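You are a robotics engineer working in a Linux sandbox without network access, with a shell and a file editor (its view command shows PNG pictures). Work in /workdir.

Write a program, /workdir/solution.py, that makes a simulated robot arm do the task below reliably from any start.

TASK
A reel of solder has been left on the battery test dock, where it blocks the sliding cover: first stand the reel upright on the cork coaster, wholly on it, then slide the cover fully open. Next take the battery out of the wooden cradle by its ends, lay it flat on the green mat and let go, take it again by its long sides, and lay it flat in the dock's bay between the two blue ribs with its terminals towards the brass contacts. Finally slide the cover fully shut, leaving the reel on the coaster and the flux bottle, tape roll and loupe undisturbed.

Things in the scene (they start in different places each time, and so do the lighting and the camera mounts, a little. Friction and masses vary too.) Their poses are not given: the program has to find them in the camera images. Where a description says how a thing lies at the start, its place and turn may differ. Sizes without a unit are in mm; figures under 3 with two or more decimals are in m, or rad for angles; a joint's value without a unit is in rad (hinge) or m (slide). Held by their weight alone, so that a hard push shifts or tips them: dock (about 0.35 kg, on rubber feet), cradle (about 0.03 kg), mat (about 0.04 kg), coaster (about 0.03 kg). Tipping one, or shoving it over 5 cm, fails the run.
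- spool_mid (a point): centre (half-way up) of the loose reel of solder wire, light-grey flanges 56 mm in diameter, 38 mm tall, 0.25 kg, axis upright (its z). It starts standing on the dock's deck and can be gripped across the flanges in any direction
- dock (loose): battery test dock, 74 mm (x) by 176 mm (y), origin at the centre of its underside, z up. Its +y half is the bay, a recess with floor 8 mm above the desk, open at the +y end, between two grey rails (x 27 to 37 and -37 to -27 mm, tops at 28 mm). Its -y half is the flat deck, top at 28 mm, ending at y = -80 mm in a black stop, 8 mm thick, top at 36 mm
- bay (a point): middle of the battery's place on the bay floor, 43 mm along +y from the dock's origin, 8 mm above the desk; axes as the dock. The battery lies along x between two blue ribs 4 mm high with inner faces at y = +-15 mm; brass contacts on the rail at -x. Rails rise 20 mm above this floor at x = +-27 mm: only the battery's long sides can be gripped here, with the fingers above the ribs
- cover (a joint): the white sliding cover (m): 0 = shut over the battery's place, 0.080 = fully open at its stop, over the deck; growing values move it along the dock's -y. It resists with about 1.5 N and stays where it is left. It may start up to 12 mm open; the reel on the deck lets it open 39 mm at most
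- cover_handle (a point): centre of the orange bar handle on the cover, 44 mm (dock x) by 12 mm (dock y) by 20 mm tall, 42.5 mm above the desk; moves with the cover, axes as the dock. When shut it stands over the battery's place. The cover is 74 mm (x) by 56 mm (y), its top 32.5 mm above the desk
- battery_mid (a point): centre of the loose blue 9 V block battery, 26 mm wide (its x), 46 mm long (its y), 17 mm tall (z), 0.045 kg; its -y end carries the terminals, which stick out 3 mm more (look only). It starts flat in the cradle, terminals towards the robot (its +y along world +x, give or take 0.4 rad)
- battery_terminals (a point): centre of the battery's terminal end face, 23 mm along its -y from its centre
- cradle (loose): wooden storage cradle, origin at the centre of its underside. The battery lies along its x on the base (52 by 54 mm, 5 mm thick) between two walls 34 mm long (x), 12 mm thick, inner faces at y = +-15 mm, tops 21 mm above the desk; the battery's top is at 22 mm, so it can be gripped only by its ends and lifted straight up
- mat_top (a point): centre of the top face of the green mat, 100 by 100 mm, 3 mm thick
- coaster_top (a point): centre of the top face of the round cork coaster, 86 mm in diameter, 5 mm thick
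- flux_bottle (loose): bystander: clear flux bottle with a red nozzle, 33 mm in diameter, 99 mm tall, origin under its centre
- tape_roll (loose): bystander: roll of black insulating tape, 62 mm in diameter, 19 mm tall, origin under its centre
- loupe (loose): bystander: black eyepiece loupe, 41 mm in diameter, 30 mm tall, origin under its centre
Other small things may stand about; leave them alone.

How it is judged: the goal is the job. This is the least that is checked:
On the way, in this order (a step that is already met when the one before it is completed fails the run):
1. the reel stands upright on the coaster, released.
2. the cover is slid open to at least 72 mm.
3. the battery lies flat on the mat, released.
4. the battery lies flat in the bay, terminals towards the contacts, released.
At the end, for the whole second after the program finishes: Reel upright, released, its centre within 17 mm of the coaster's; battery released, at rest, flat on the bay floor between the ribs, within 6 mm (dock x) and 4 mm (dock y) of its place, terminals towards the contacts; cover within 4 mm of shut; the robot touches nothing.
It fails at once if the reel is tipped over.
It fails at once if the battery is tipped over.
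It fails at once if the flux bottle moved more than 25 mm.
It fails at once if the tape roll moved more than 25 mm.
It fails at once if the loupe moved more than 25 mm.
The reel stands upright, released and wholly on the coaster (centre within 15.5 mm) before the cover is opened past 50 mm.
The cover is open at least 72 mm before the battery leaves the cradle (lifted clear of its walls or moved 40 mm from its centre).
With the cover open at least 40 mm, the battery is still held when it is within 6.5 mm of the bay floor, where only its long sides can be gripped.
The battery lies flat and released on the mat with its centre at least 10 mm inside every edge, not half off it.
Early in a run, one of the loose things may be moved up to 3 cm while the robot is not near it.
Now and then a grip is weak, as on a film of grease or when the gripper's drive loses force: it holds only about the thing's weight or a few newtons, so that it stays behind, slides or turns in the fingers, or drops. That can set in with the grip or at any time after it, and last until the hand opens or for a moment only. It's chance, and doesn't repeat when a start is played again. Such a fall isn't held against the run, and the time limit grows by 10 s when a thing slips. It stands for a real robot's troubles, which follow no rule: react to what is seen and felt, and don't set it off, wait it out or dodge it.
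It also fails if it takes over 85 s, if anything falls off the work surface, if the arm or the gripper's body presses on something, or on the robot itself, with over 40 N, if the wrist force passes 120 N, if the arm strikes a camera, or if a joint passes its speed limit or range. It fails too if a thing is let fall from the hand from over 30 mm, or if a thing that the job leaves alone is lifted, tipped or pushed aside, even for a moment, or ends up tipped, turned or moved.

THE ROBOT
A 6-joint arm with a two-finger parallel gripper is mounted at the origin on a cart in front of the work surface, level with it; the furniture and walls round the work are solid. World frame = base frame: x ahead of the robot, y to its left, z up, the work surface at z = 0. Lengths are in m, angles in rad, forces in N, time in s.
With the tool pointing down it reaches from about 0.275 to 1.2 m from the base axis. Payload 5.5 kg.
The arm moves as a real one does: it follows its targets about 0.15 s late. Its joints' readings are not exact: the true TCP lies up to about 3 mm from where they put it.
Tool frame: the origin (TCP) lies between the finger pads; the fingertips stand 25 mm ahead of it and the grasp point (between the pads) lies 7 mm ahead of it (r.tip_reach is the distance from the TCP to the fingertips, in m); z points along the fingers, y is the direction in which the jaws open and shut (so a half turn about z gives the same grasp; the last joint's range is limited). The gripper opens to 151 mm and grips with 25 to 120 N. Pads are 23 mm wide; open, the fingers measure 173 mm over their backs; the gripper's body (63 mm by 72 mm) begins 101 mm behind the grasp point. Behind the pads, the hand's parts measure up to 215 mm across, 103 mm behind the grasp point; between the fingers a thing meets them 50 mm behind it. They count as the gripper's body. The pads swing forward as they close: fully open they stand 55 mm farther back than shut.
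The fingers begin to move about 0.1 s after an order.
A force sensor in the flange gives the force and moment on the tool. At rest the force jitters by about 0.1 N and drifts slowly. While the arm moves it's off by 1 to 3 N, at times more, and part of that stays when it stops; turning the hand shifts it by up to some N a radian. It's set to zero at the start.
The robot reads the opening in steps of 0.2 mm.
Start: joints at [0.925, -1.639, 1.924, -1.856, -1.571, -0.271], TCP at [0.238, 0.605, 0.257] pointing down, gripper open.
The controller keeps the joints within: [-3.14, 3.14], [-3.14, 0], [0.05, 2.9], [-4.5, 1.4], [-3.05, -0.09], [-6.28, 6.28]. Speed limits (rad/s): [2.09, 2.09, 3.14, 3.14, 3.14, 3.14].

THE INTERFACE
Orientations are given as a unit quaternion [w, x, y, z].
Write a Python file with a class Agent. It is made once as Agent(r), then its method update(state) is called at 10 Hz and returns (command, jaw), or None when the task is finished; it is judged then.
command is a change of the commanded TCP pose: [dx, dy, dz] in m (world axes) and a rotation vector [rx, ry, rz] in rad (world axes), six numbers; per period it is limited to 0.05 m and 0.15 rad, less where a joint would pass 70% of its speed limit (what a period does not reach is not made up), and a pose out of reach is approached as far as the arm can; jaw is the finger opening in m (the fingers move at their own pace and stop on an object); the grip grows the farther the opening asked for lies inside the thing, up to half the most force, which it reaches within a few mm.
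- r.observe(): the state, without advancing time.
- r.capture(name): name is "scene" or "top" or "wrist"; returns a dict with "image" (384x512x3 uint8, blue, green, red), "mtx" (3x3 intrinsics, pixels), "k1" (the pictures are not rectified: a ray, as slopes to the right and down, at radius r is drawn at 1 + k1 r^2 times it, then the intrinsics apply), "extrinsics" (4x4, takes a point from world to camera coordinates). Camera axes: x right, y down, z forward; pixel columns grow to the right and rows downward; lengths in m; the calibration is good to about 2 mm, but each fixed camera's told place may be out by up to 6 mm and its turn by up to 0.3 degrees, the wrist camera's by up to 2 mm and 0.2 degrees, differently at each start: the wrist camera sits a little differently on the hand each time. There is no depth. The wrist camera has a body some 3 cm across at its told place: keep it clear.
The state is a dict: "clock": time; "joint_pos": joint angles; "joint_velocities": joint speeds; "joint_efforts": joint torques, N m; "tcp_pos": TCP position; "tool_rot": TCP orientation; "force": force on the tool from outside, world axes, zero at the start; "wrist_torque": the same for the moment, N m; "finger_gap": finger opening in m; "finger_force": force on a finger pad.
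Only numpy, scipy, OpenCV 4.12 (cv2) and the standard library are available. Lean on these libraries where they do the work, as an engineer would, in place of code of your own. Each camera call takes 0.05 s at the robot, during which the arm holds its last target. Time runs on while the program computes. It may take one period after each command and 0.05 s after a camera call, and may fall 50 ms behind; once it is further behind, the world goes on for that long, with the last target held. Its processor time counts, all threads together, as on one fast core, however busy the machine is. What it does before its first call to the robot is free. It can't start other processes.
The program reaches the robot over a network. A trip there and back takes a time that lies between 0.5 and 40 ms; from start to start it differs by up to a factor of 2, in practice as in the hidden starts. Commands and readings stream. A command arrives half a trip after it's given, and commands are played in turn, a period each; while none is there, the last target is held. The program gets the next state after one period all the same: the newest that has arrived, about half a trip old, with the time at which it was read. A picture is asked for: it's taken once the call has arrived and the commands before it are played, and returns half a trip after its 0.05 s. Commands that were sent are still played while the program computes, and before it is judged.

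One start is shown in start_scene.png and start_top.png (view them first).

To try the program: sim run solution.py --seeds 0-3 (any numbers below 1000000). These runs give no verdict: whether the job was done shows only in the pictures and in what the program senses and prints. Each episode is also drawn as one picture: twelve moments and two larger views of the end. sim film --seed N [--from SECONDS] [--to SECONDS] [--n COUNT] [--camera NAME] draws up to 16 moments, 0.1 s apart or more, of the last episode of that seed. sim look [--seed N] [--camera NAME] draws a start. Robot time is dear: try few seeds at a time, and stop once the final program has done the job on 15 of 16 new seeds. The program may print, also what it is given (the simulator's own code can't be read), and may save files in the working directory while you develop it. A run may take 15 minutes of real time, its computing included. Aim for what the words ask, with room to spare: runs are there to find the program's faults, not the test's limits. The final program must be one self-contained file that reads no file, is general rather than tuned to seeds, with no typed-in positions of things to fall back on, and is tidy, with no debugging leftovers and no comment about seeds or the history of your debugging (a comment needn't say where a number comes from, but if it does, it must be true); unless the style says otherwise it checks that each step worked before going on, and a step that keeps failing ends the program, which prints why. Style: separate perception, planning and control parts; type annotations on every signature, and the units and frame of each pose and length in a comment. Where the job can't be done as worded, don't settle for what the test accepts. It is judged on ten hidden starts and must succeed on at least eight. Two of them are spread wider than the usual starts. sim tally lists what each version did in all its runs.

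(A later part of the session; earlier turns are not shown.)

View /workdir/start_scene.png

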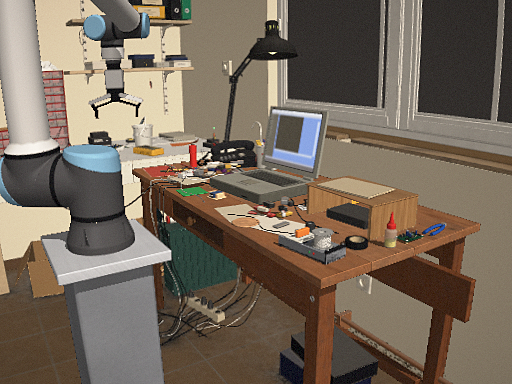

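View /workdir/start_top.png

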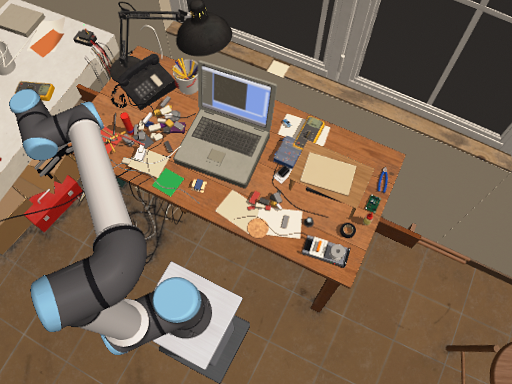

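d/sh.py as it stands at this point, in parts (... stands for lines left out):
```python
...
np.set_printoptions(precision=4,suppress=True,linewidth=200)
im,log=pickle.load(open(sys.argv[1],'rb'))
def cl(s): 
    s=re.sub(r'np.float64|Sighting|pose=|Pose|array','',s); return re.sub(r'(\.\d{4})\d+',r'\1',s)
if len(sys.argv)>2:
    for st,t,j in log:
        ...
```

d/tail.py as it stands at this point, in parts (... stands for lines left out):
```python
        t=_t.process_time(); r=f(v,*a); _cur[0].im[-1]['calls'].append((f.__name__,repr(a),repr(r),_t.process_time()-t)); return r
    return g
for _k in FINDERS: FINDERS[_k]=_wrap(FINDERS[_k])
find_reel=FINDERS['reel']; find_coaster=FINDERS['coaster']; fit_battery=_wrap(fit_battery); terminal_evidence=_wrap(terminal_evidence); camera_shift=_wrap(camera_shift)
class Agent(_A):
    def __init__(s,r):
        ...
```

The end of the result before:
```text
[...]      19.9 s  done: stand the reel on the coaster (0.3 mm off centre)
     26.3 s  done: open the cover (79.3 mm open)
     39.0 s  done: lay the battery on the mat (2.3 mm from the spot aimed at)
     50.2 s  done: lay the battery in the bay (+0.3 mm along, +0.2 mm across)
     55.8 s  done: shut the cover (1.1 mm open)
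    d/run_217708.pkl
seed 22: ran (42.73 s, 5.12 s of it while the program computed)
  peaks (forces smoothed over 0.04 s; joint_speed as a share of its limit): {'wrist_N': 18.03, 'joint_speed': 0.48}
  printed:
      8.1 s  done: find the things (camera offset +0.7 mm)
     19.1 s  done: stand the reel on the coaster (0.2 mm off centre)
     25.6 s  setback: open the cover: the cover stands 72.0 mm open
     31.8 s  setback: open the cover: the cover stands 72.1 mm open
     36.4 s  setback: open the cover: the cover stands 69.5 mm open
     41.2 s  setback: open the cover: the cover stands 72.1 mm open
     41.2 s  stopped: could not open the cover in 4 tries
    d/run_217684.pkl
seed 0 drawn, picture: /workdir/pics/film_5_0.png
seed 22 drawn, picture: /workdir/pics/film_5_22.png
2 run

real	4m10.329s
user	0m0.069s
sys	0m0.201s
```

```bash
cd /workdir/d; python3 sh.py run_217684.pkl; cp m.png m2.png; python3 sh.py run_217684.pkl 22 24.5; python3 sh.py run_217708.pkl
```

View /workdir/d/m.png

View /workdir/d/m2.png

```text
0 1.7 [0.49 0.25 0.3  0.  ]
      camera_shift 0.0006 23ms
      find_dock None 7854ms
      find_coaster ((xy=([0.5013, 0.0599]), z=0.0, yaw=0.0, cover=0.0), score=0.7864) 594ms
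      find_mat ((xy=([0.4547, 0.3811]), z=0.0, yaw=0.0, cover=0.0), score=0.4209) 796ms
      fit_battery ((xy=([0.4607, 0.1734]), z=(0.0), yaw=(0.0170), cover=(0.0)), score=0.7931) 20ms
      fit_battery None 26ms
      find_battery ((xy=([0.4607, 0.1734]), z=(0.0), yaw=(0.0170), cover=(0.0)), score=0.7931) 99ms
1 8.1 [ 0.49 -0.2   0.3   0.  ]
      camera_shift 0.0007 21ms
      find_dock ((xy=([ 0.5318, -0.2906]), z=(0.0043), yaw=(0.0959), cover=(0.0087)), score=0.8536) 2440ms
      find_coaster ((xy=([0.4899, 0.0712]), z=0.0, yaw=0.0, cover=0.0), score=0.8549) 115ms
      find_mat None 64ms
      fit_battery None 28ms
      find_battery None 84ms
2 9.8 [ 0.4572 -0.35    0.14    0.0959]
      find_reel ((xy=([ 0.5388, -0.3312]), z=0.028, yaw=0.0, cover=0.0), score=0.8381) 12ms
3 11.8 [ 0.5388 -0.3312  0.0609  0.0959]
      find_reel ((xy=([ 0.5386, -0.3318 ]), z=(0.0280), yaw=(0.0959), cover=0.0), score=0.7674) 33ms
4 14.5 [0.41   0.0712 0.1449 0.    ]
      find_coaster ((xy=([0.4904, 0.0710]), z=0.0, yaw=0.0, cover=0.0), score=0.8433) 22ms
      find_reel ((xy=([0.4096, 0.0709]), z=(0.1120), yaw=(0.0), cover=0.0), score=0.7694) 32ms
5 19.1 [0.4105 0.0711 0.14   0.    ]
      find_reel ((xy=([0.4903, 0.0711]), z=0.005, yaw=0.0, cover=0.0), score=0.9477) 12ms
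      find_coaster ((xy=([0.4904, 0.0710]), z=0.0, yaw=0.0, cover=0.0), score=0.8444) 16ms
6 20.6 [ 0.4523 -0.2983  0.14    0.0959]
      find_dock ((xy=([ 0.5317, -0.2952]), z=(0.0008), yaw=(0.0938), cover=(0.0058)), score=0.7607) 56ms
7 25.6 [ 0.4521 -0.3029  0.14    0.0959]
      find_dock ((xy=([ 0.5325, -0.3031]), z=(0.0023), yaw=(0.0943), cover=(0.0720)), score=0.8605) 85ms
8 26.1 [ 0.4529 -0.3107  0.14    0.0943]
      find_dock ((xy=([ 0.5361 , -0.3415]), z=(0.0031), yaw=(0.0950), cover=(0.0341)), score=0.6842) 95ms
9 26.9 [ 0.4565 -0.349   0.14    0.0943]
      find_dock ((xy=([ 0.5323, -0.3028]), z=(0.0026), yaw=(0.0945), cover=(0.0726)), score=0.9081) 93ms
10 27.6 [ 0.4528 -0.3104  0.14    0.0943]
      find_dock ((xy=([ 0.5325, -0.3031]), z=(0.0019), yaw=(0.0937), cover=(0.0719)), score=0.8503) 74ms
11 31.8 [ 0.4529 -0.3107  0.14    0.0943]
      find_dock ((xy=([ 0.5335, -0.3106 ]), z=(0.0022), yaw=(0.0935), cover=(0.0721)), score=0.8639) 123ms
12 32.3 [ 0.4539 -0.3182  0.14    0.0935]
      find_dock ((xy=([ 0.5335, -0.3108]), z=(0.0024), yaw=(0.0942), cover=(0.0721)), score=0.8571) 71ms
13 36.4 [ 0.4539 -0.3183  0.14    0.0935]
      find_dock ((xy=([ 0.5347 , -0.3209]), z=(0.0021), yaw=(0.0938), cover=(0.0695)), score=0.8571) 75ms
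14 37.0 [ 0.4551 -0.3284  0.14    0.0938]
      find_dock ((xy=([ 0.5347, -0.3211]), z=(0.0027), yaw=(0.0945), cover=(0.0696)), score=0.8537) 75ms
15 41.2 [ 0.4551 -0.3286  0.14    0.0938]
      find_dock ((xy=([ 0.5358, -0.3285]), z=(0.0023), yaw=(0.0946), cover=(0.0720)), score=0.8775) 207ms
22.02 [ 0.5282 -0.2582  0.0665  0.0938] [ 0.5283 -0.2583  0.0805] jaw 0.0280 gap 0.0279 ff 0.0 [-0.8  2.5  1.1]
22.12 [ 0.5282 -0.2582  0.0643  0.0938] [ 0.5283 -0.2583  0.0749] jaw 0.0280 gap 0.0279 ff 0.0 [-0.7  2.9  0.2]
22.22 [ 0.5282 -0.2582  0.0643  0.0938] [ 0.5282 -0.2582  0.0697] jaw 0.0280 gap 0.0279 ff 0.0 [-1.   2.3 -0.4]
22.32 [ 0.5282 -0.2582  0.0643  0.0938] [ 0.5282 -0.2582  0.0662] jaw 0.0030 gap 0.0279 ff 0.0 [-1.1  2.6  0.3]
22.42 [ 0.5282 -0.2582  0.0643  0.0938] [ 0.5282 -0.2582  0.0647] jaw 0.0030 gap 0.0279 ff 0.0 [-0.2  2.6 -0. ]
22.52 [ 0.5282 -0.2582  0.0643  0.0938] [ 0.5282 -0.2582  0.0644] jaw 0.0030 gap 0.0164 ff 0.0 [-0.4  2.8  0.4]
22.62 [ 0.5282 -0.2582  0.0643  0.0938] [ 0.5285 -0.2588  0.065 ] jaw 0.0030 gap 0.0072 ff 61.2 [-5.4  3.  12.3]
22.72 [ 0.5284 -0.2599  0.0643  0.0938] [ 0.5285 -0.2588  0.0649] jaw 0.0030 gap 0.0072 ff 61.2 [-5.   2.8 12.4]
22.82 [ 0.5288 -0.2645  0.0643  0.0938] [ 0.5285 -0.2589  0.0649] jaw 0.0030 gap 0.0072 ff 61.3 [-5.4  3.7 13.4]
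22.92 [ 0.5295 -0.2715  0.0643  0.0938] [ 0.5286 -0.2598  0.0649] jaw 0.0030 gap 0.0072 ff 61.4 [-5.9  4.  14. ]
23.02 [ 0.5303 -0.28    0.0643  0.0938] [ 0.5289 -0.2629  0.0649] jaw 0.0030 gap 0.0072 ff 61.4 [-5.8  4.3 13.6]
23.12 [ 0.5312 -0.2896  0.0643  0.0938] [ 0.5294 -0.2683  0.0649] jaw 0.0030 gap 0.0072 ff 61.4 [-6.6  4.5 13.6]
23.22 [ 0.5321 -0.2995  0.0643  0.0938] [ 0.5301 -0.2757  0.065 ] jaw 0.0030 gap 0.0072 ff 61.4 [-6.8  4.5 14.5]
23.32 [ 0.533  -0.3092  0.0643  0.0938] [ 0.5309 -0.2845  0.065 ] jaw 0.0030 gap 0.0072 ff 61.4 [-6.4  4.3 14.4]
23.42 [ 0.5338 -0.3179  0.0643  0.0938] [ 0.5318 -0.294   0.065 ] jaw 0.0030 gap 0.0072 ff 61.5 [-6.8  4.4 14.5]
23.52 [ 0.5345 -0.325   0.0643  0.0938] [ 0.5327 -0.3037  0.065 ] jaw 0.0030 gap 0.0072 ff 61.5 [-7.4  3.5 14.5]
23.62 [ 0.535  -0.33    0.0643  0.0938] [ 0.5335 -0.3128  0.065 ] jaw 0.0030 gap 0.0072 ff 61.5 [-7.6  4.2 14.8]
23.72 [ 0.5352 -0.332   0.0643  0.0938] [ 0.5343 -0.3208  0.065 ] jaw 0.0030 gap 0.0072 ff 61.5 [-6.3  3.1 13.9]
23.82 [ 0.5352 -0.3321  0.0643  0.0938] [ 0.5348 -0.3269  0.065 ] jaw 0.0030 gap 0.0072 ff 61.5 [-6.6  3.5 14.4]
23.92 [ 0.5352 -0.3321  0.0643  0.0938] [ 0.5352 -0.3307  0.065 ] jaw 0.0030 gap 0.0072 ff 61.5 [-6.8  2.8 14.6]
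24.02 [ 0.5352 -0.3321  0.0643  0.0938] [ 0.5353 -0.3322  0.065 ] jaw 0.0212 gap 0.0072 ff 61.5 [-6.9  3.1 14.8]
24.12 [ 0.5352 -0.3321  0.0643  0.0938] [ 0.5353 -0.3324  0.065 ] jaw 0.0212 gap 0.0072 ff 61.9 [-7.4  6.5 17.2]
24.22 [ 0.5352 -0.3321  0.0643  0.0938] [ 0.5352 -0.3321  0.0644] jaw 0.0212 gap 0.0189 ff 0.0 [-1.2  2.6  0.1]
24.32 [ 0.5352 -0.3321  0.0713  0.0938] [ 0.5352 -0.3321  0.0643] jaw 0.0212 gap 0.0212 ff 0.0 [-0.9  2.6  0.1]
24.42 [ 0.5352 -0.3321  0.0883  0.0938] [ 0.5351 -0.332   0.0645] jaw 0.0212 gap 0.0212 ff 0.0 [-0.9  2.5 -0.6]
0 1.7 [0.49 0.25 0.3  0.  ]
      camera_shift 0.0006 22ms
      find_dock None 6812ms
      find_coaster ((xy=([0.4355, 0.0153 ]), z=0.0, yaw=0.0, cover=0.0), score=0.8204) 2395ms
      find_mat ((xy=([0.4480, 0.2508]), z=0.0, yaw=0.0, cover=0.0), score=1.0152) 1827ms
      fit_battery ((xy=([0.4583, 0.1327]), z=(0.0), yaw=(0.4008), cover=(0.0)), score=1.0) 31ms
      fit_battery None 25ms
      find_battery ((xy=([0.4583, 0.1327]), z=(0.0), yaw=(0.4008), cover=(0.0)), score=1.0) 557ms
1 8.8 [ 0.49 -0.2   0.3   0.  ]
      camera_shift 0.0007 16ms
      find_dock ((xy=([ 0.5411, -0.3239]), z=(0.0056), yaw=(-0.2864), cover=(0.0099)), score=0.8181) 1847ms
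      find_coaster ((xy=([0.4440, 0.0285]), z=0.0, yaw=0.0, cover=0.0), score=0.8604) 237ms
      find_mat None 303ms
      fit_battery ((xy=([0.4577, 0.1400]), z=(0.0), yaw=(0.4000), cover=(0.0)), score=0.6551) 52ms
      find_battery ((xy=([0.4577, 0.1400]), z=(0.0), yaw=(0.4000), cover=(0.0)), score=0.6551) 117ms
2 10.5 [ 0.4497 -0.3512  0.14   -0.2865]
      find_reel ((xy=([ 0.5326, -0.3657]), z=0.028, yaw=0.0, cover=0.0), score=0.7503) 15ms
3 12.6 [ 0.5327 -0.3658  0.0609 -0.2865]
      find_reel ((xy=([ 0.5321, -0.3660]), z=(0.0280), yaw=(-0.2864), cover=0.0), score=0.7022) 20ms
4 15.3 [0.364  0.0286 0.1449 0.    ]
      find_coaster ((xy=([0.4449, 0.0269 ]), z=0.0, yaw=0.0, cover=0.0), score=0.8890) 12ms
      find_reel ((xy=([0.3650, 0.0283]), z=(0.1120), yaw=(0.0), cover=0.0), score=0.7141) 20ms
5 19.9 [0.3649 0.0269 0.14   0.    ]
      find_reel ((xy=([0.4451, 0.0270]), z=0.005, yaw=0.0, cover=0.0), score=0.9491) 21ms
      find_coaster ((xy=([0.4449, 0.0268]), z=0.0, yaw=0.0, cover=0.0), score=0.8751) 31ms
6 21.4 [ 0.4644 -0.3014  0.14   -0.2865]
      find_dock ((xy=([ 0.5411, -0.3257]), z=(0.0023), yaw=(-0.2867), cover=(0.0104)), score=0.8939) 97ms
7 26.3 [ 0.4644 -0.3031  0.14   -0.2865]
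      find_dock ((xy=([ 0.5411, -0.3262]), z=(0.0037), yaw=(-0.2866), cover=(0.0793)), score=0.9371) 77ms
8 29.2 [0.4896 0.059  0.14   1.9717]
      fit_battery ((xy=([0.4625, 0.1314 ]), z=(0.005), yaw=(0.4015), cover=(0.0)), score=1.0) 24ms
      find_battery ((xy=([0.4625, 0.1314 ]), z=(0.005), yaw=(0.4015), cover=(0.0)), score=1.0) 32ms
      terminal_evidence 0.8752 0ms
9 31.4 [0.4625 0.1315 0.0321 1.9724]
      fit_battery ((xy=([0.4632, 0.1307]), z=(0.0050), yaw=(0.4040), cover=(0.0)), score=0.5344) 30ms
10 33.3 [0.4255 0.1741 0.14   1.2841]
      find_mat ((xy=([0.4496, 0.2481]), z=0.0, yaw=0.0, cover=0.0), score=1.0214) 14ms
      fit_battery ((xy=([0.4256, 0.1735]), z=(0.1128), yaw=(-0.2895), cover=(0.0)), score=0.7241) 15ms
11 39.0 [ 0.3729  0.2708  0.14   -0.2867]
      fit_battery ((xy=([0.4488, 0.2502]), z=(0.003), yaw=(-0.2848), cover=(0.0)), score=1.0) 34ms
      find_battery ((xy=([0.4488, 0.2502]), z=(0.003), yaw=(-0.2848), cover=(0.0)), score=1.0) 43ms
      terminal_evidence 0.8825 0ms
12 39.4 [ 0.3721  0.2727  0.14   -0.2848]
      fit_battery ((xy=([0.4487, 0.2502]), z=(0.003), yaw=(-0.2837), cover=(0.0)), score=1.0) 16ms
      find_battery ((xy=([0.4487, 0.2502]), z=(0.003), yaw=(-0.2837), cover=(0.0)), score=1.0) 21ms
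      terminal_evidence 0.8391 0ms
13 41.6 [ 0.4488  0.2502  0.0349 -0.2837]
      fit_battery ((xy=([0.4489, 0.2507]), z=(0.0030), yaw=(-0.3048), cover=(0.0)), score=0.5344) 18ms
14 44.8 [ 0.4705 -0.2831  0.1439 -0.2867]
      find_dock ((xy=([ 0.5411, -0.3263]), z=(0.0033), yaw=(-0.2875), cover=(0.0788)), score=0.9245) 48ms
      fit_battery ((xy=([ 0.4696, -0.2837]), z=(0.112), yaw=(-0.2391), cover=(0.0)), score=0.5862) 12ms
15 50.2 [ 0.4705 -0.2831  0.14   -0.2867]
      find_dock ((xy=([ 0.5411, -0.3264]), z=(0.0040), yaw=(-0.2869), cover=(0.0787)), score=0.9339) 64ms
      fit_battery ((xy=([ 0.5536, -0.2850]), z=(0.008), yaw=(-0.2894), cover=(0.0)), score=0.6379) 12ms
16 50.9 [ 0.4644 -0.3038  0.14   -0.287 ]
      find_dock ((xy=([ 0.5411, -0.3263]), z=(0.0031), yaw=(-0.2867), cover=(0.0793)), score=0.9591) 84ms
17 55.8 [ 0.4644 -0.3037  0.14   -0.287 ]
      find_dock ((xy=([ 0.5414, -0.3256]), z=(0.0022), yaw=(-0.2857), cover=(0.0011)), score=0.8156) 80ms
```

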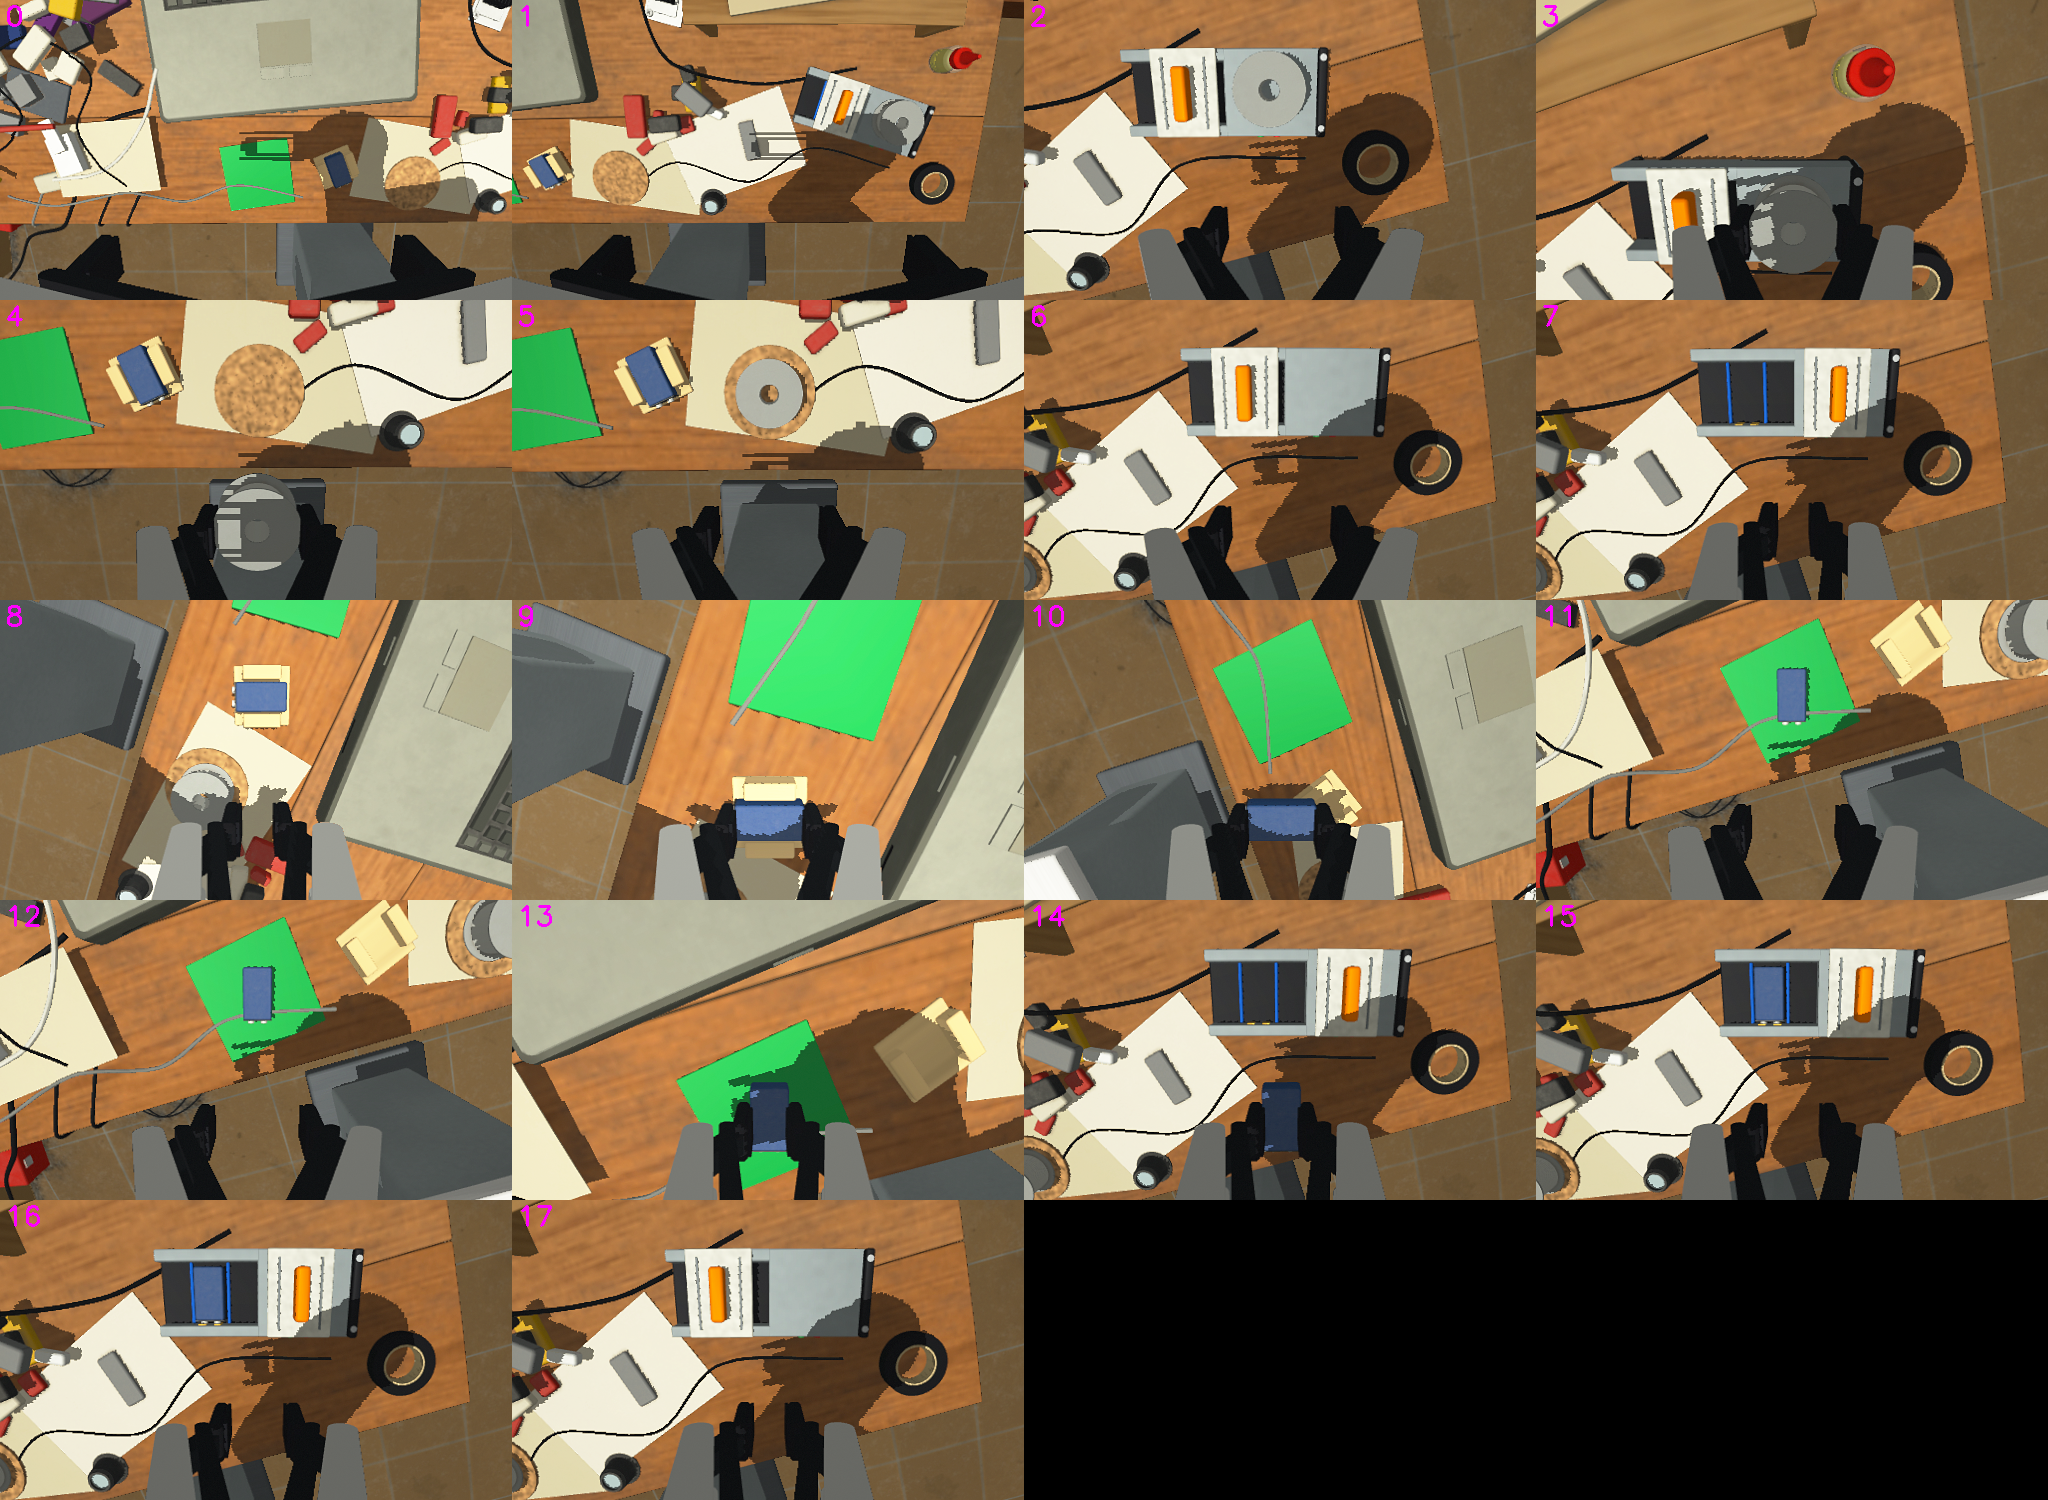

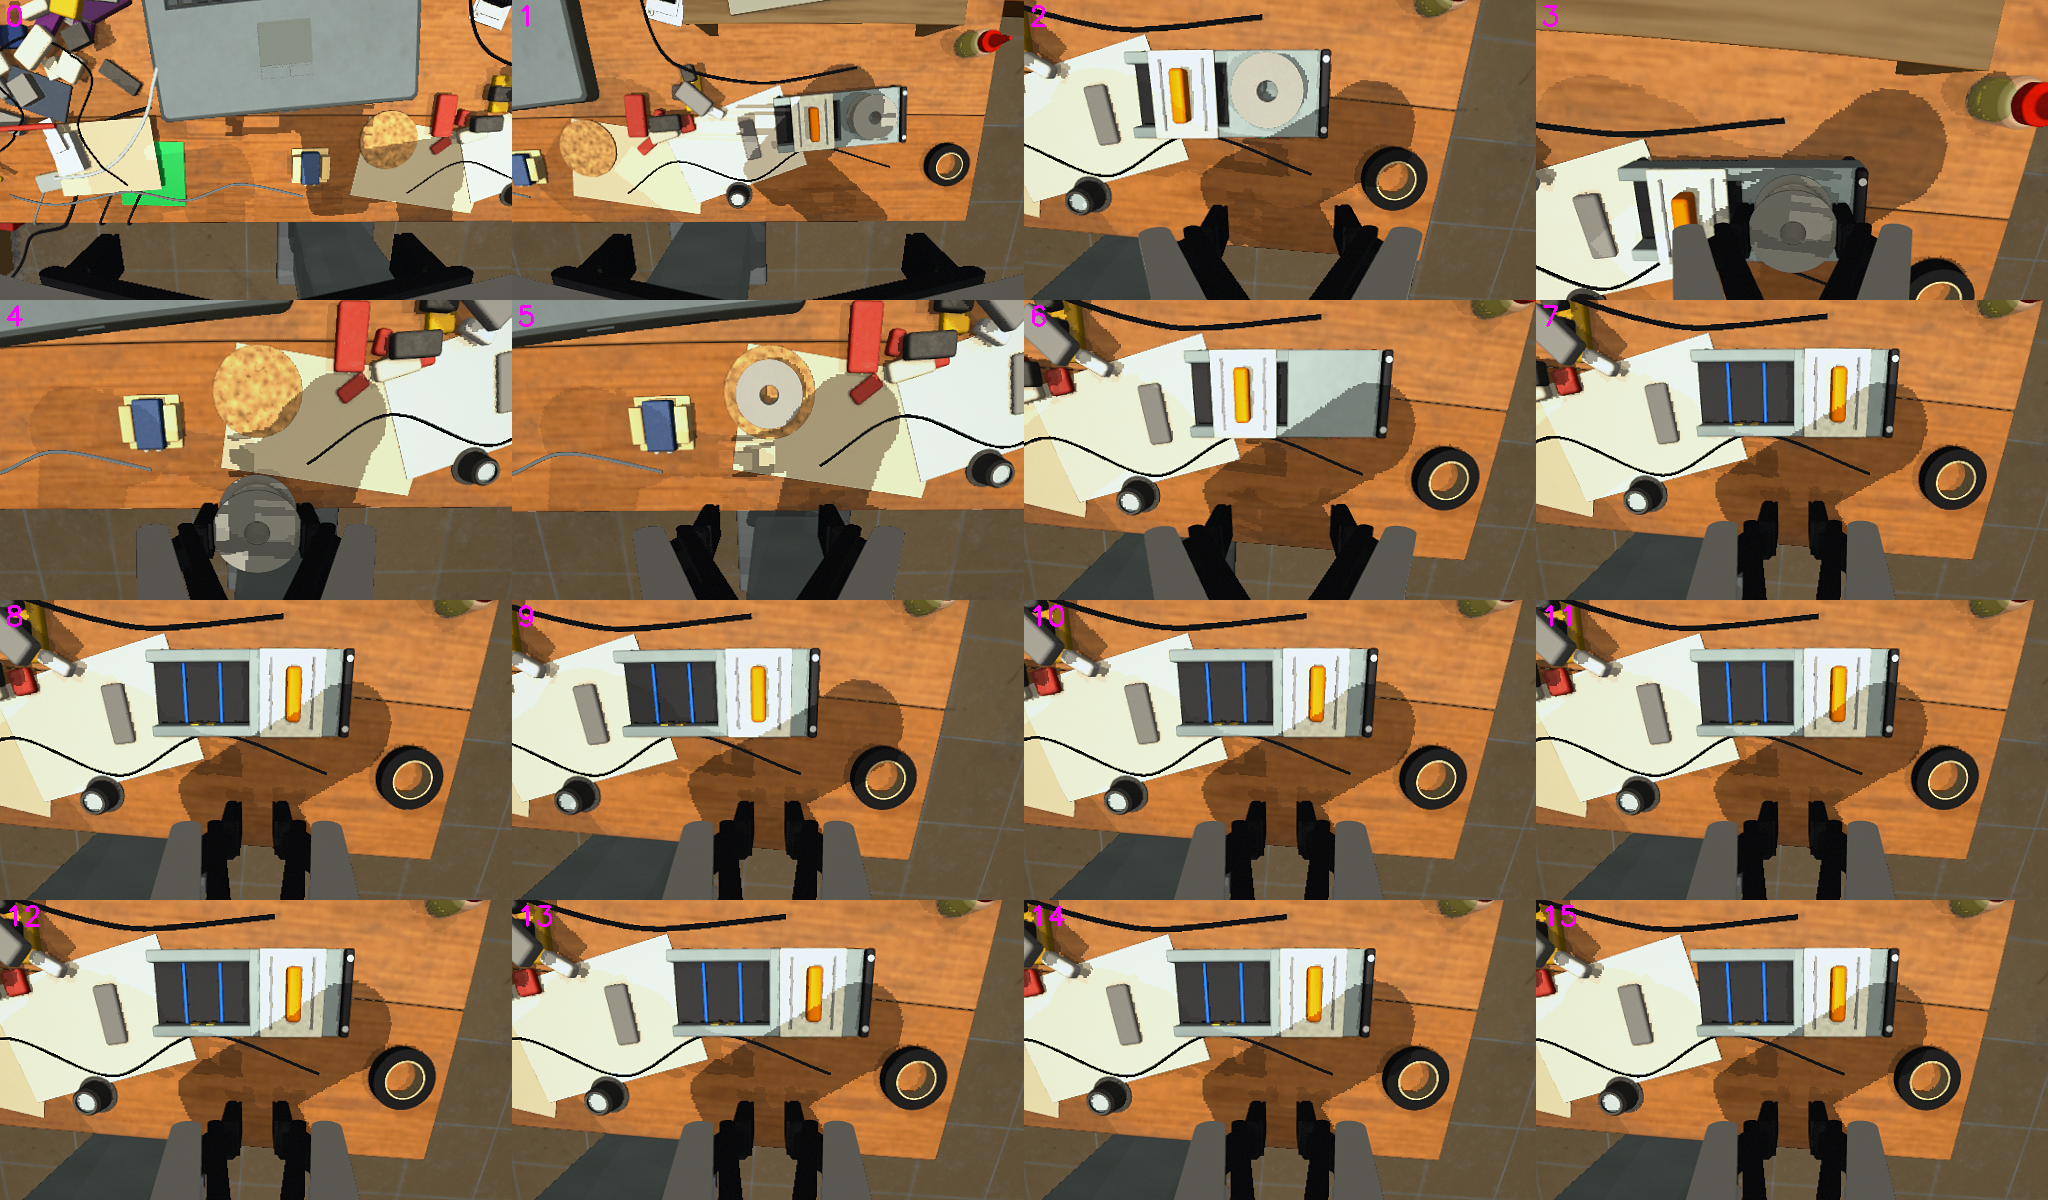

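```bash
cd /workdir; cat > d/ed2.py <<'E'
s=open('solution.py').read()
def between(a,b,new):
    global s
    i=s.index(a); j=s.index(b,i); s=s[:i]+new+s[j:]
def rep(a,b):
    global s
    assert a in s,a
    s=s.replace(a,b)
rep("RIB_HALF_GAP, RIB_TOP = 0.015, 0.012","RIB_HALF_GAP, RIB_WIDTH, RIB_TOP = 0.015, 0.003, 0.012")
rep("""        self.position = np.linalg.inv""","""        self.rectified = cv2.undistort(self.colour, self.intrinsics, np.array([self.k1, 0.0, 0.0, 0.0]))
        self.position = np.linalg.inv""")
rep("""        radius2 = np.minimum((slopes**2).sum(-1, keepdims=True), 1.5)
""","""        radius2 = (slopes**2).sum(-1, keepdims=True)
""")
between("        self.cell = float(view","        self.blue, self.green","""        self.cell = float(view.position[2] - height) / 360  # m, about one pixel
        self.origin = centre - reach  # world xy of cell (0, 0), m
        to_world = [[0, self.cell, self.origin[0]], [self.cell, 0, self.origin[1]], [0, 0, height], [0, 0, 1]]
        self.colour = cv2.warpPerspective(
            view.rectified,
            view.intrinsics @ view.extrinsics[:3] @ to_world,
            (int(2 * reach / self.cell),) * 2,
            flags=cv2.INTER_LINEAR | cv2.WARP_INVERSE_MAP,
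            borderValue=(np.nan,) * 3,
        )
""")
between("    smooth = cv2.GaussianBlur","    half = int(max","""    cues = cv2.GaussianBlur(cv2.transform(plan.colour, np.array([BRIGHT, WARM])), (5, 5), 0.7)
    dx, dy = (cv2.patchNaNs(cv2.Sobel(cues, -1, *order, ksize=1, scale=0.5), 0) for order in ((0, 1), (1, 0)))
    xx, yy, xy = (cv2.add(*cv2.split(a * b)) for a, b in ((dx, dx), (dy, dy), (dx, dy)))
    energy = xx + yy + 0.012**2  # faint edges count nearly as much as strong ones
    fields = (xx - yy) / energy, 2 * xy / energy
""")
rep("field.astype(np.float32), (rings","field, (rings")
between("@cache\ndef dock_edges","@cache\ndef battery_edges",'''@cache
def dock_edges(cover: float) -> Array:
    """Edge samples (dock frame) that show with the cover about `cover` (m) open."""
    front, back = BAY_Y + COVER_HALF_Y, BAY_Y - COVER_HALF_Y  # the shut cover's ends
    inner, bar_x, bar_y = BAY_HALF_X - 0.003, HANDLE_LENGTH / 2, HANDLE_WIDTH / 2
    bar = (HANDLE_TOP - 0.002, WARM, HANDLE_TOP - COVER_TOP - 0.003, True)

    def cross(y: float, z: float, cue: Array, slides: bool = False) -> Array:
        """An edge across the dock, with more of `cue` on its +y side."""
        return edge((-inner, y), (inner, y), z, cue, slides=slides)

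    def uncovered(y: float) -> bool:
        return not back - 0.003 < y + cover < front + 0.004

    sides = [
        edge((DOCK_HALF_X, STOP_Y), (DOCK_HALF_X, DOCK_HALF_Y - 0.002), DECK_TOP, -WARM, DECK_TOP - 0.002),
        edge((BAY_HALF_X, DOCK_HALF_Y - 0.002), (BAY_HALF_X, max(front - cover, 0) + 0.004), DECK_TOP, BRIGHT),
        edge((bar_x, BAY_Y - 0.003), (bar_x, BAY_Y + 0.003), *bar),
    ]
    parts = [
        mirrored(np.vstack(sides), 0),
        mirrored(edge((bar_x - 0.003, BAY_Y + bar_y), (0.003 - bar_x, BAY_Y + bar_y), *bar), 1, BAY_Y),
        cross(DOCK_HALF_Y, BAY_FLOOR, BRIGHT),
        cross(STOP_Y, STOP_TOP, BRIGHT),
        cross(-DOCK_HALF_Y, STOP_TOP, -BRIGHT),
    ]
    if uncovered(0.0):
        parts.append(cross(0.0, DECK_TOP, -BRIGHT))
    if cover < front - 0.003:
        parts.append(cross(front, COVER_TOP, -BRIGHT, slides=True))
    if cover < back - 0.003:
        parts.append(cross(back, COVER_TOP, BRIGHT, slides=True))
    for side in (-1, 1):
        rib = BAY_Y + side * (RIB_HALF_GAP + RIB_WIDTH)
        if uncovered(rib):
            parts.append(cross(rib, RIB_TOP, -side * BLUE))
    return np.vstack(parts)


def find_dock(view: View, near: Pose, reach: float) -> Sighting | None:
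    """The dock and its cover's opening, by way of the handle, within `reach` (m) of `near`."""
    plan = Plan(view, near.xy, reach + DOCK_HALF_Y, (HANDLE_TOP + COVER_TOP) / 2)
    orange = (plan.red - plan.blue > 1.7) & (plan.green - plan.blue > 1.2)
    guesses = [
        Pose(replace(bar, yaw=yaw).to_world(0, cover - BAY_Y), 0.0, yaw, cover)
        for bar in plan.bars(orange, HANDLE_LENGTH, HANDLE_WIDTH)[:3]
        for yaw in (bar.yaw, wrap(bar.yaw + np.pi))
        for cover in np.linspace(0, COVER_TRAVEL, 33)
    ]
    support = np.array([edge_support(view, dock_edges(guess.cover), guess) for guess in guesses])
    fits = [
        Sighting(*fit_edges(view, dock_edges(guesses[i].cover), guesses[i], (0.004, 0.0025, 0.0015)))
        for i in np.argsort(-support)[:3]
        if support[i] > 0.3
    ]
    return best_of([fit for fit in fits if fit.score > 0.55])


''')
rep('''def find_coaster(''','''def best_of(sightings: list[Sighting | None]) -> Sighting | None:
    """The best supported sighting, if there is any."""
    return max(filter(None, sightings), key=lambda sighting: sighting.score, default=None)


def find_coaster(''')
between("def find_battery(","def terminal_evidence",'''def find_battery(view: View, near: Pose, reach: float) -> Sighting | None:
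    """The flat battery within `reach` (m) of `near`; of its two yaws, the one closer to `near`'s."""
    plan = Plan(view, near.xy, reach + BATTERY_LENGTH, near.z + BATTERY_HEIGHT - 0.001)
    blueness = plan.blue - plan.red
    blue = (blueness > 0.25) & (blueness < 1.1) & (plan.blue - plan.green > 0.12)  # the ribs are bluer
    blue = plan.bridge(ndimage.binary_opening(blue, np.ones((4, 4))), 0.005)
    guesses = [
        Pose(bar.xy, near.z, near.yaw + wrap(bar.yaw - near.yaw, np.pi))
        for bar in plan.bars(blue, BATTERY_LENGTH, BATTERY_WIDTH)[:3]
    ]
    return best_of([fit_battery(view, guess, 0.004) for guess in guesses])


def find_held(view: View, name: str, expected: Pose, heading: float) -> float:
    """How far (m, along `heading`) a gripped thing shows from `expected`; NaN if it does not show."""
    if name == "reel":
        sighting = find_reel(view, expected, 0.015)
    else:
        free = np.abs(turn(battery_edges()[:, 3:5], expected.yaw) @ unit(heading)) > 0.7  # not behind a finger
        sighting = Sighting(*fit_edges(view, battery_edges()[free], expected, (0.006, 0.002), LEEWAY * [1, 1, 0, 0, 0]))
    if sighting is None or sighting.score < 0.3:
        return np.nan
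    return float((sighting.pose.xy - expected.xy) @ unit(heading))


''')
rep("if room.max() < 0.015","if room.max() < 0.013")
rep("replace(max(filter(None, found), key=lambda sighting: sighting.score).pose, z=0.0)","replace(best_of(found).pose, z=0.0)")
between("    def seen_in_hand","    def pick(",'''    def seen_in_hand(self, view: View, load: Load) -> float:
        """How far ahead of the TCP (m, along the heading) the load shows; NaN if it does not."""
        hand = self.arm.target
        return find_held(view, load.name, Pose(hand[:2], hand[2] - load.hang, hand[3] + load.turn), hand[3])

''')
between("        hang, turn_ = self.arm","    def put(",'''        load = Load(name, self.arm.target[2] - thing.z, wrap(thing.yaw - self.arm.target[3]))
        self.load = replace(load, seen=self.seen_in_hand(self.view(), load))

    def slippage(self, view: View) -> float:
        """How far (m) the load seems to have moved in the fingers since it was gripped."""
        moved = abs(self.seen_in_hand(view, self.load) - np.nan_to_num(self.load.seen))
        return float(np.nan_to_num(moved, nan=0.008))

''')
rep("    grip: Grip\n    hang","    hang")
rep("    seen: Array  # where the camera saw it as it was gripped: m along and across the heading","    seen: float = 0.0  # m ahead of the TCP at which the camera saw it as it was gripped")
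rep("touch_down(hand[2] - 0.004)","touch_down(hand[2] - 0.008)")
between("        if load and arm.held_width is not None","        elif load:",'''        if load and arm.held_width is not None:
            place, top = ("coaster", COASTER_TOP) if load.name == "reel" else ("mat", MAT_TOP)
            goal, view = yield from self.look(place, arm.target[3])
            yield from self.put(Pose(goal.xy, top, arm.target[3] + load.turn), self.slippage(view))
''')
between("    def move_reel","    def slide_cover",'''    def move_reel(self) -> Motion:
        """Stand the reel on the middle of the coaster."""
        self.arm.jaw = REEL_DIAMETER + JAW_PLAY
        heading = wrap(self.where["dock"].yaw, np.pi)
        reel, view = yield from self.look("reel", heading)
        if self.reel_error(view) > REEL_TOLERANCE:
            yaw = reel_yaw(reel, heading, find_nozzle(view, reel.xy))
            yield from self.pick("reel", replace(reel, yaw=yaw), REEL_GRIP)
            coaster, view = yield from self.look("coaster", 0.0)
            yield from self.put(Pose(coaster.xy, COASTER_TOP, self.load.turn), self.slippage(view))
            _, view = yield from self.look("reel", 0.0)
        error = self.reel_error(view)
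        if error > REEL_TOLERANCE:
            raise Setback(f"the reel stands {1000 * error:.0f} mm from the coaster's middle")
        return f"{1000 * error:.1f} mm off centre"

    def reel_error(self, view: View) -> float:
        """Distance (m) from the reel to the coaster's middle, which is measured afresh if it shows."""
        reel, coaster = self.where["reel"], self.where["coaster"]
        if np.linalg.norm(reel.xy - coaster.xy) < 2 * REEL_TOLERANCE and (seen := find_coaster(view, coaster, 0.02)):
            coaster = self.note("coaster", seen)
        return float(np.linalg.norm(reel.xy - coaster.xy))

''')
rep("TRIES = 4\n","TRIES = 4\nREEL_TOLERANCE = 0.010  # m from the coaster's middle\nMAT_TOLERANCE = 0.012  # m from the middle of the mat's free part\n")
between("    def battery_to_mat","        yield from self.pick(\"battery\", battery, SIDE_GRIP)",'''    def battery_to_mat(self) -> Motion:
        """Take the battery by its ends and lay it on the mat, turned as the bay will need it."""
        battery = yield from self.look_at_battery(END_GRIP)
        if np.linalg.norm(battery.xy - self.where["mat"].xy) > MAT_TOLERANCE:
            yield from self.pick("battery", battery, END_GRIP)
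            yaw = self.where["dock"].yaw
            mat, view = yield from self.look("mat", wrap(yaw - self.load.turn))
            yield from self.put(Pose(mat.xy, MAT_TOP, yaw), self.slippage(view))
            battery = yield from self.look_at_battery(SIDE_GRIP)
        error = np.linalg.norm(battery.xy - self.where["mat"].xy)
        if error > MAT_TOLERANCE:
            raise Setback(f"the battery lies {1000 * error:.0f} mm from its place on the mat")
        return f"{1000 * error:.1f} mm from the spot aimed at"

    def battery_to_bay(self) -> Motion:
        """Take the battery by its long sides and lay it between the ribs."""
        battery = yield from self.look_at_battery(SIDE_GRIP)
''')
rep('''        yield from self.put(bay, self.slippage(view), RIB_TOP - BAY_FLOOR)
''','''        slippage = self.slippage(view)
        if slippage > 0.002:
            raise Setback("the battery has shifted in the fingers")
        yield from self.put(bay, slippage, RIB_TOP - BAY_FLOOR)
''')
rep("< -0.15:","< -0.3:")
rep("""        self.arm = Arm(r.observe()""","""        cv2.setNumThreads(1)
        self.arm = Arm(r.observe()""")
between("    def travel(","    def note(",'''    def travel(self, goal: Array) -> Motion:
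        """Rise clear of everything, go to the hand pose `goal`, or above it, and stop."""
        arm = self.arm
        clear = CLEAR_HEIGHT + (self.load.hang if self.load else arm.tip_reach)
        rise = [at_height(arm.target, clear + 0.004)] if arm.target[2] < clear - 0.002 else []
        yield from arm.move([*rise, at_height(goal, max(goal[2], clear))], LOADED if self.load else FREE)
        yield from arm.settle()

''')
rep("self.travel(hand, JAW_OPEN)","self.travel(hand)")
open('solution.py','w').write(s)
E
python3 d/ed2.py; sed -i 's/^find_reel=FINDERS/find_held=_wrap(find_held); find_reel=FINDERS/' d/tail.py
cat > d/re.py <<'E'
from dr import *
import re,glob
from numpy import array
cv2.setNumThreads(1)
def cl(s):
    s=re.sub(r'np.float64|Sighting|pose=|Pose|array','',s); return re.sub(r'(\.\d{4})\d+',r'\1',s)
import solution
for f in sys.argv[2:]:
    im,log=pickle.load(open(f,'rb')); print(f)
    for i,m in enumerate(im):
        v=View(m['shot'])
        for n,a,r,t in m['calls']:
            if re.search(sys.argv[1],n):
                t=time.process_time(); r2=getattr(solution,n)(v,*eval(a)); print(i,n,cl(repr(r2)),'%.0fms'%(1e3*(time.process_time()-t)))
E
cd d; mv re.py redo.py; python3 redo.py find_ run_217684.pkl run_217708.pkl
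python3 - <<'E'
from dr import *
im,log=pickle.load(open('run_217708.pkl','rb'))
for i,hang,tn in((9,.0271,-np.pi/2),(10,.0271,-np.pi/2),(13,.0319,0),(14,.0319,0)):
    h=im[i]['target']; print(find_held(View(im[i]['shot']),'battery',Pose(h[:2],h[2]-hang,h[3]+tn),h[3]))
O=[]
for i in (6,7,15):
    c=im[i]['shot'];v=View(c); r=find_dock(v,Pose(v.position[:2]),.05); O.append(crop(*draw(c,v,dock_edges(r.pose.cover),r.pose,4),900,420))
c=im[14]['shot'];v=View(c);h=im[14]['target'];O.append(crop(*draw(c,v,battery_edges(),Pose(h[:2],h[2]-.0319,h[3]),4),900,420))
cv2.imwrite('m.png',np.vstack([np.hstack(O[:2]),np.hstack(O[2:])]))
E
```

View /workdir/d/m.png

```text
run_217684.pkl
0 find_dock None 73ms
0 find_coaster ((xy=([0.5013, 0.0599]), z=0.0, yaw=0.0, cover=0.0), score=0.7873) 121ms
0 find_mat ((xy=([0.4573, 0.3811]), z=0.0, yaw=0.0, cover=0.0), score=0.4402) 34ms
0 find_battery ((xy=([0.4608, 0.1735]), z=(0.0), yaw=(0.0165), cover=(0.0)), score=0.7931) 54ms
1 find_dock ((xy=([ 0.5319, -0.2946]), z=(-3.3243e-05), yaw=(0.0952), cover=(0.0053)), score=0.8233) 226ms
1 find_coaster ((xy=([0.4899, 0.0711]), z=0.0, yaw=0.0, cover=0.0), score=0.8489) 71ms
1 find_mat None 17ms
1 find_battery None 47ms
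2 find_reel ((xy=([ 0.5388, -0.3305]), z=0.028, yaw=0.0, cover=0.0), score=0.8403) 7ms
3 find_reel ((xy=([ 0.5386, -0.3311]), z=(0.0280), yaw=(0.0959), cover=0.0), score=0.7502) 19ms
4 find_coaster ((xy=([0.4905, 0.0718]), z=0.0, yaw=0.0, cover=0.0), score=0.8304) 8ms
4 find_reel ((xy=([0.4097, 0.0716]), z=(0.1120), yaw=(0.0), cover=0.0), score=0.7604) 19ms
5 find_reel ((xy=([0.4904, 0.0719]), z=0.005, yaw=0.0, cover=0.0), score=0.9468) 7ms
5 find_coaster ((xy=([0.4905, 0.0717]), z=0.0, yaw=0.0, cover=0.0), score=0.8393) 15ms
6 find_dock ((xy=([ 0.5317, -0.2948]), z=(0.0004), yaw=(0.0936), cover=(0.0055)), score=0.8) 124ms
7 find_dock ((xy=([ 0.5318, -0.2948]), z=(0.0004), yaw=(0.0940), cover=(0.0800)), score=0.8217) 113ms
8 find_dock ((xy=([ 0.5317, -0.2946]), z=(0.0003), yaw=(0.0942), cover=(0.0802)), score=0.8333) 106ms
9 find_dock ((xy=([ 0.5317, -0.2948]), z=(0.0006), yaw=(0.0941), cover=(0.0799)), score=0.8888) 90ms
10 find_dock ((xy=([ 0.5318, -0.2946]), z=(0.0001), yaw=(0.0933), cover=(0.0801)), score=0.8125) 80ms
11 find_dock ((xy=([ 0.5328, -0.3024]), z=(0.0004), yaw=(0.0928), cover=(0.0799)), score=0.8101) 147ms
12 find_dock ((xy=([ 0.5327, -0.3024]), z=(0.0004), yaw=(0.0935), cover=(0.0801)), score=0.8055) 124ms
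13 find_dock ((xy=([ 0.5338, -0.3101]), z=(0.0004), yaw=(0.0929), cover=(0.0799)), score=0.8148) 144ms
14 find_dock ((xy=([ 0.5337, -0.3101]), z=(0.0005), yaw=(0.0942), cover=(0.0802)), score=0.8449) 143ms
15 find_dock ((xy=([ 0.535 , -0.3202]), z=(0.0007), yaw=(0.0944), cover=(0.0800)), score=0.8287) 155ms
run_217708.pkl
0 find_dock None 62ms
0 find_coaster ((xy=([0.4356, 0.0154]), z=0.0, yaw=0.0, cover=0.0), score=0.8222) 91ms
0 find_mat ((xy=([0.448 , 0.2511]), z=0.0, yaw=0.0, cover=0.0), score=1.0176) 24ms
0 find_battery ((xy=([0.4584, 0.1327]), z=(0.0), yaw=(0.4015), cover=(0.0)), score=1.0) 52ms
1 find_dock ((xy=([ 0.5411, -0.3244]), z=(0.0027), yaw=(-0.2872), cover=(0.0102)), score=0.8378) 162ms
1 find_coaster ((xy=([0.4442, 0.0285]), z=0.0, yaw=0.0, cover=0.0), score=0.8620) 55ms
1 find_mat None 21ms
1 find_battery ((xy=([0.4577, 0.14  ]), z=(0.0), yaw=(0.4039), cover=(0.0)), score=0.6724) 47ms
2 find_reel ((xy=([ 0.5329, -0.3651]), z=0.028, yaw=0.0, cover=0.0), score=0.7523) 6ms
3 find_reel ((xy=([ 0.5324, -0.3655]), z=(0.0280), yaw=(-0.2864), cover=0.0), score=0.7079) 17ms
4 find_coaster ((xy=([0.445 , 0.0276]), z=0.0, yaw=0.0, cover=0.0), score=0.8896) 5ms
4 find_reel ((xy=([0.365, 0.029]), z=(0.1120), yaw=(0.0), cover=0.0), score=0.7142) 15ms
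5 find_reel ((xy=([0.4452, 0.0277]), z=0.005, yaw=0.0, cover=0.0), score=0.9541) 6ms
5 find_coaster ((xy=([0.445 , 0.0275]), z=0.0, yaw=0.0, cover=0.0), score=0.8814) 13ms
6 find_dock ((xy=([ 0.5413, -0.3253]), z=(0.0017), yaw=(-0.2863), cover=(0.0099)), score=0.8987) 86ms
7 find_dock ((xy=([ 0.5414, -0.3255]), z=(0.0018), yaw=(-0.2872), cover=(0.0798)), score=0.8564) 98ms
8 find_battery ((xy=([0.4619, 0.1312]), z=(0.005), yaw=(0.4054), cover=(0.0)), score=1.0) 15ms
10 find_mat ((xy=([0.449 , 0.2483]), z=0.0, yaw=0.0, cover=0.0), score=1.0130) 3ms
11 find_battery ((xy=([0.449 , 0.2509]), z=(0.003), yaw=(-0.2841), cover=(0.0)), score=1.0) 13ms
12 find_battery ((xy=([0.4489, 0.2509]), z=(0.003), yaw=(-0.2842), cover=(0.0)), score=1.0) 13ms
14 find_dock ((xy=([ 0.5414, -0.3255]), z=(0.0021), yaw=(-0.2866), cover=(0.0793)), score=0.8449) 100ms
15 find_dock ((xy=([ 0.5414, -0.3255]), z=(0.0022), yaw=(-0.2860), cover=(0.0794)), score=0.8865) 105ms
16 find_dock ((xy=([ 0.5414, -0.3254]), z=(0.0016), yaw=(-0.2868), cover=(0.0798)), score=0.8796) 147ms
17 find_dock ((xy=([ 0.5416, -0.325 ]), z=(0.0017), yaw=(-0.2860), cover=(0.0011)), score=0.8214) 155ms
-0.0010935452006726628
-0.0005500041843509633
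2.2741401186309865e-05
-0.000642839912347455
```

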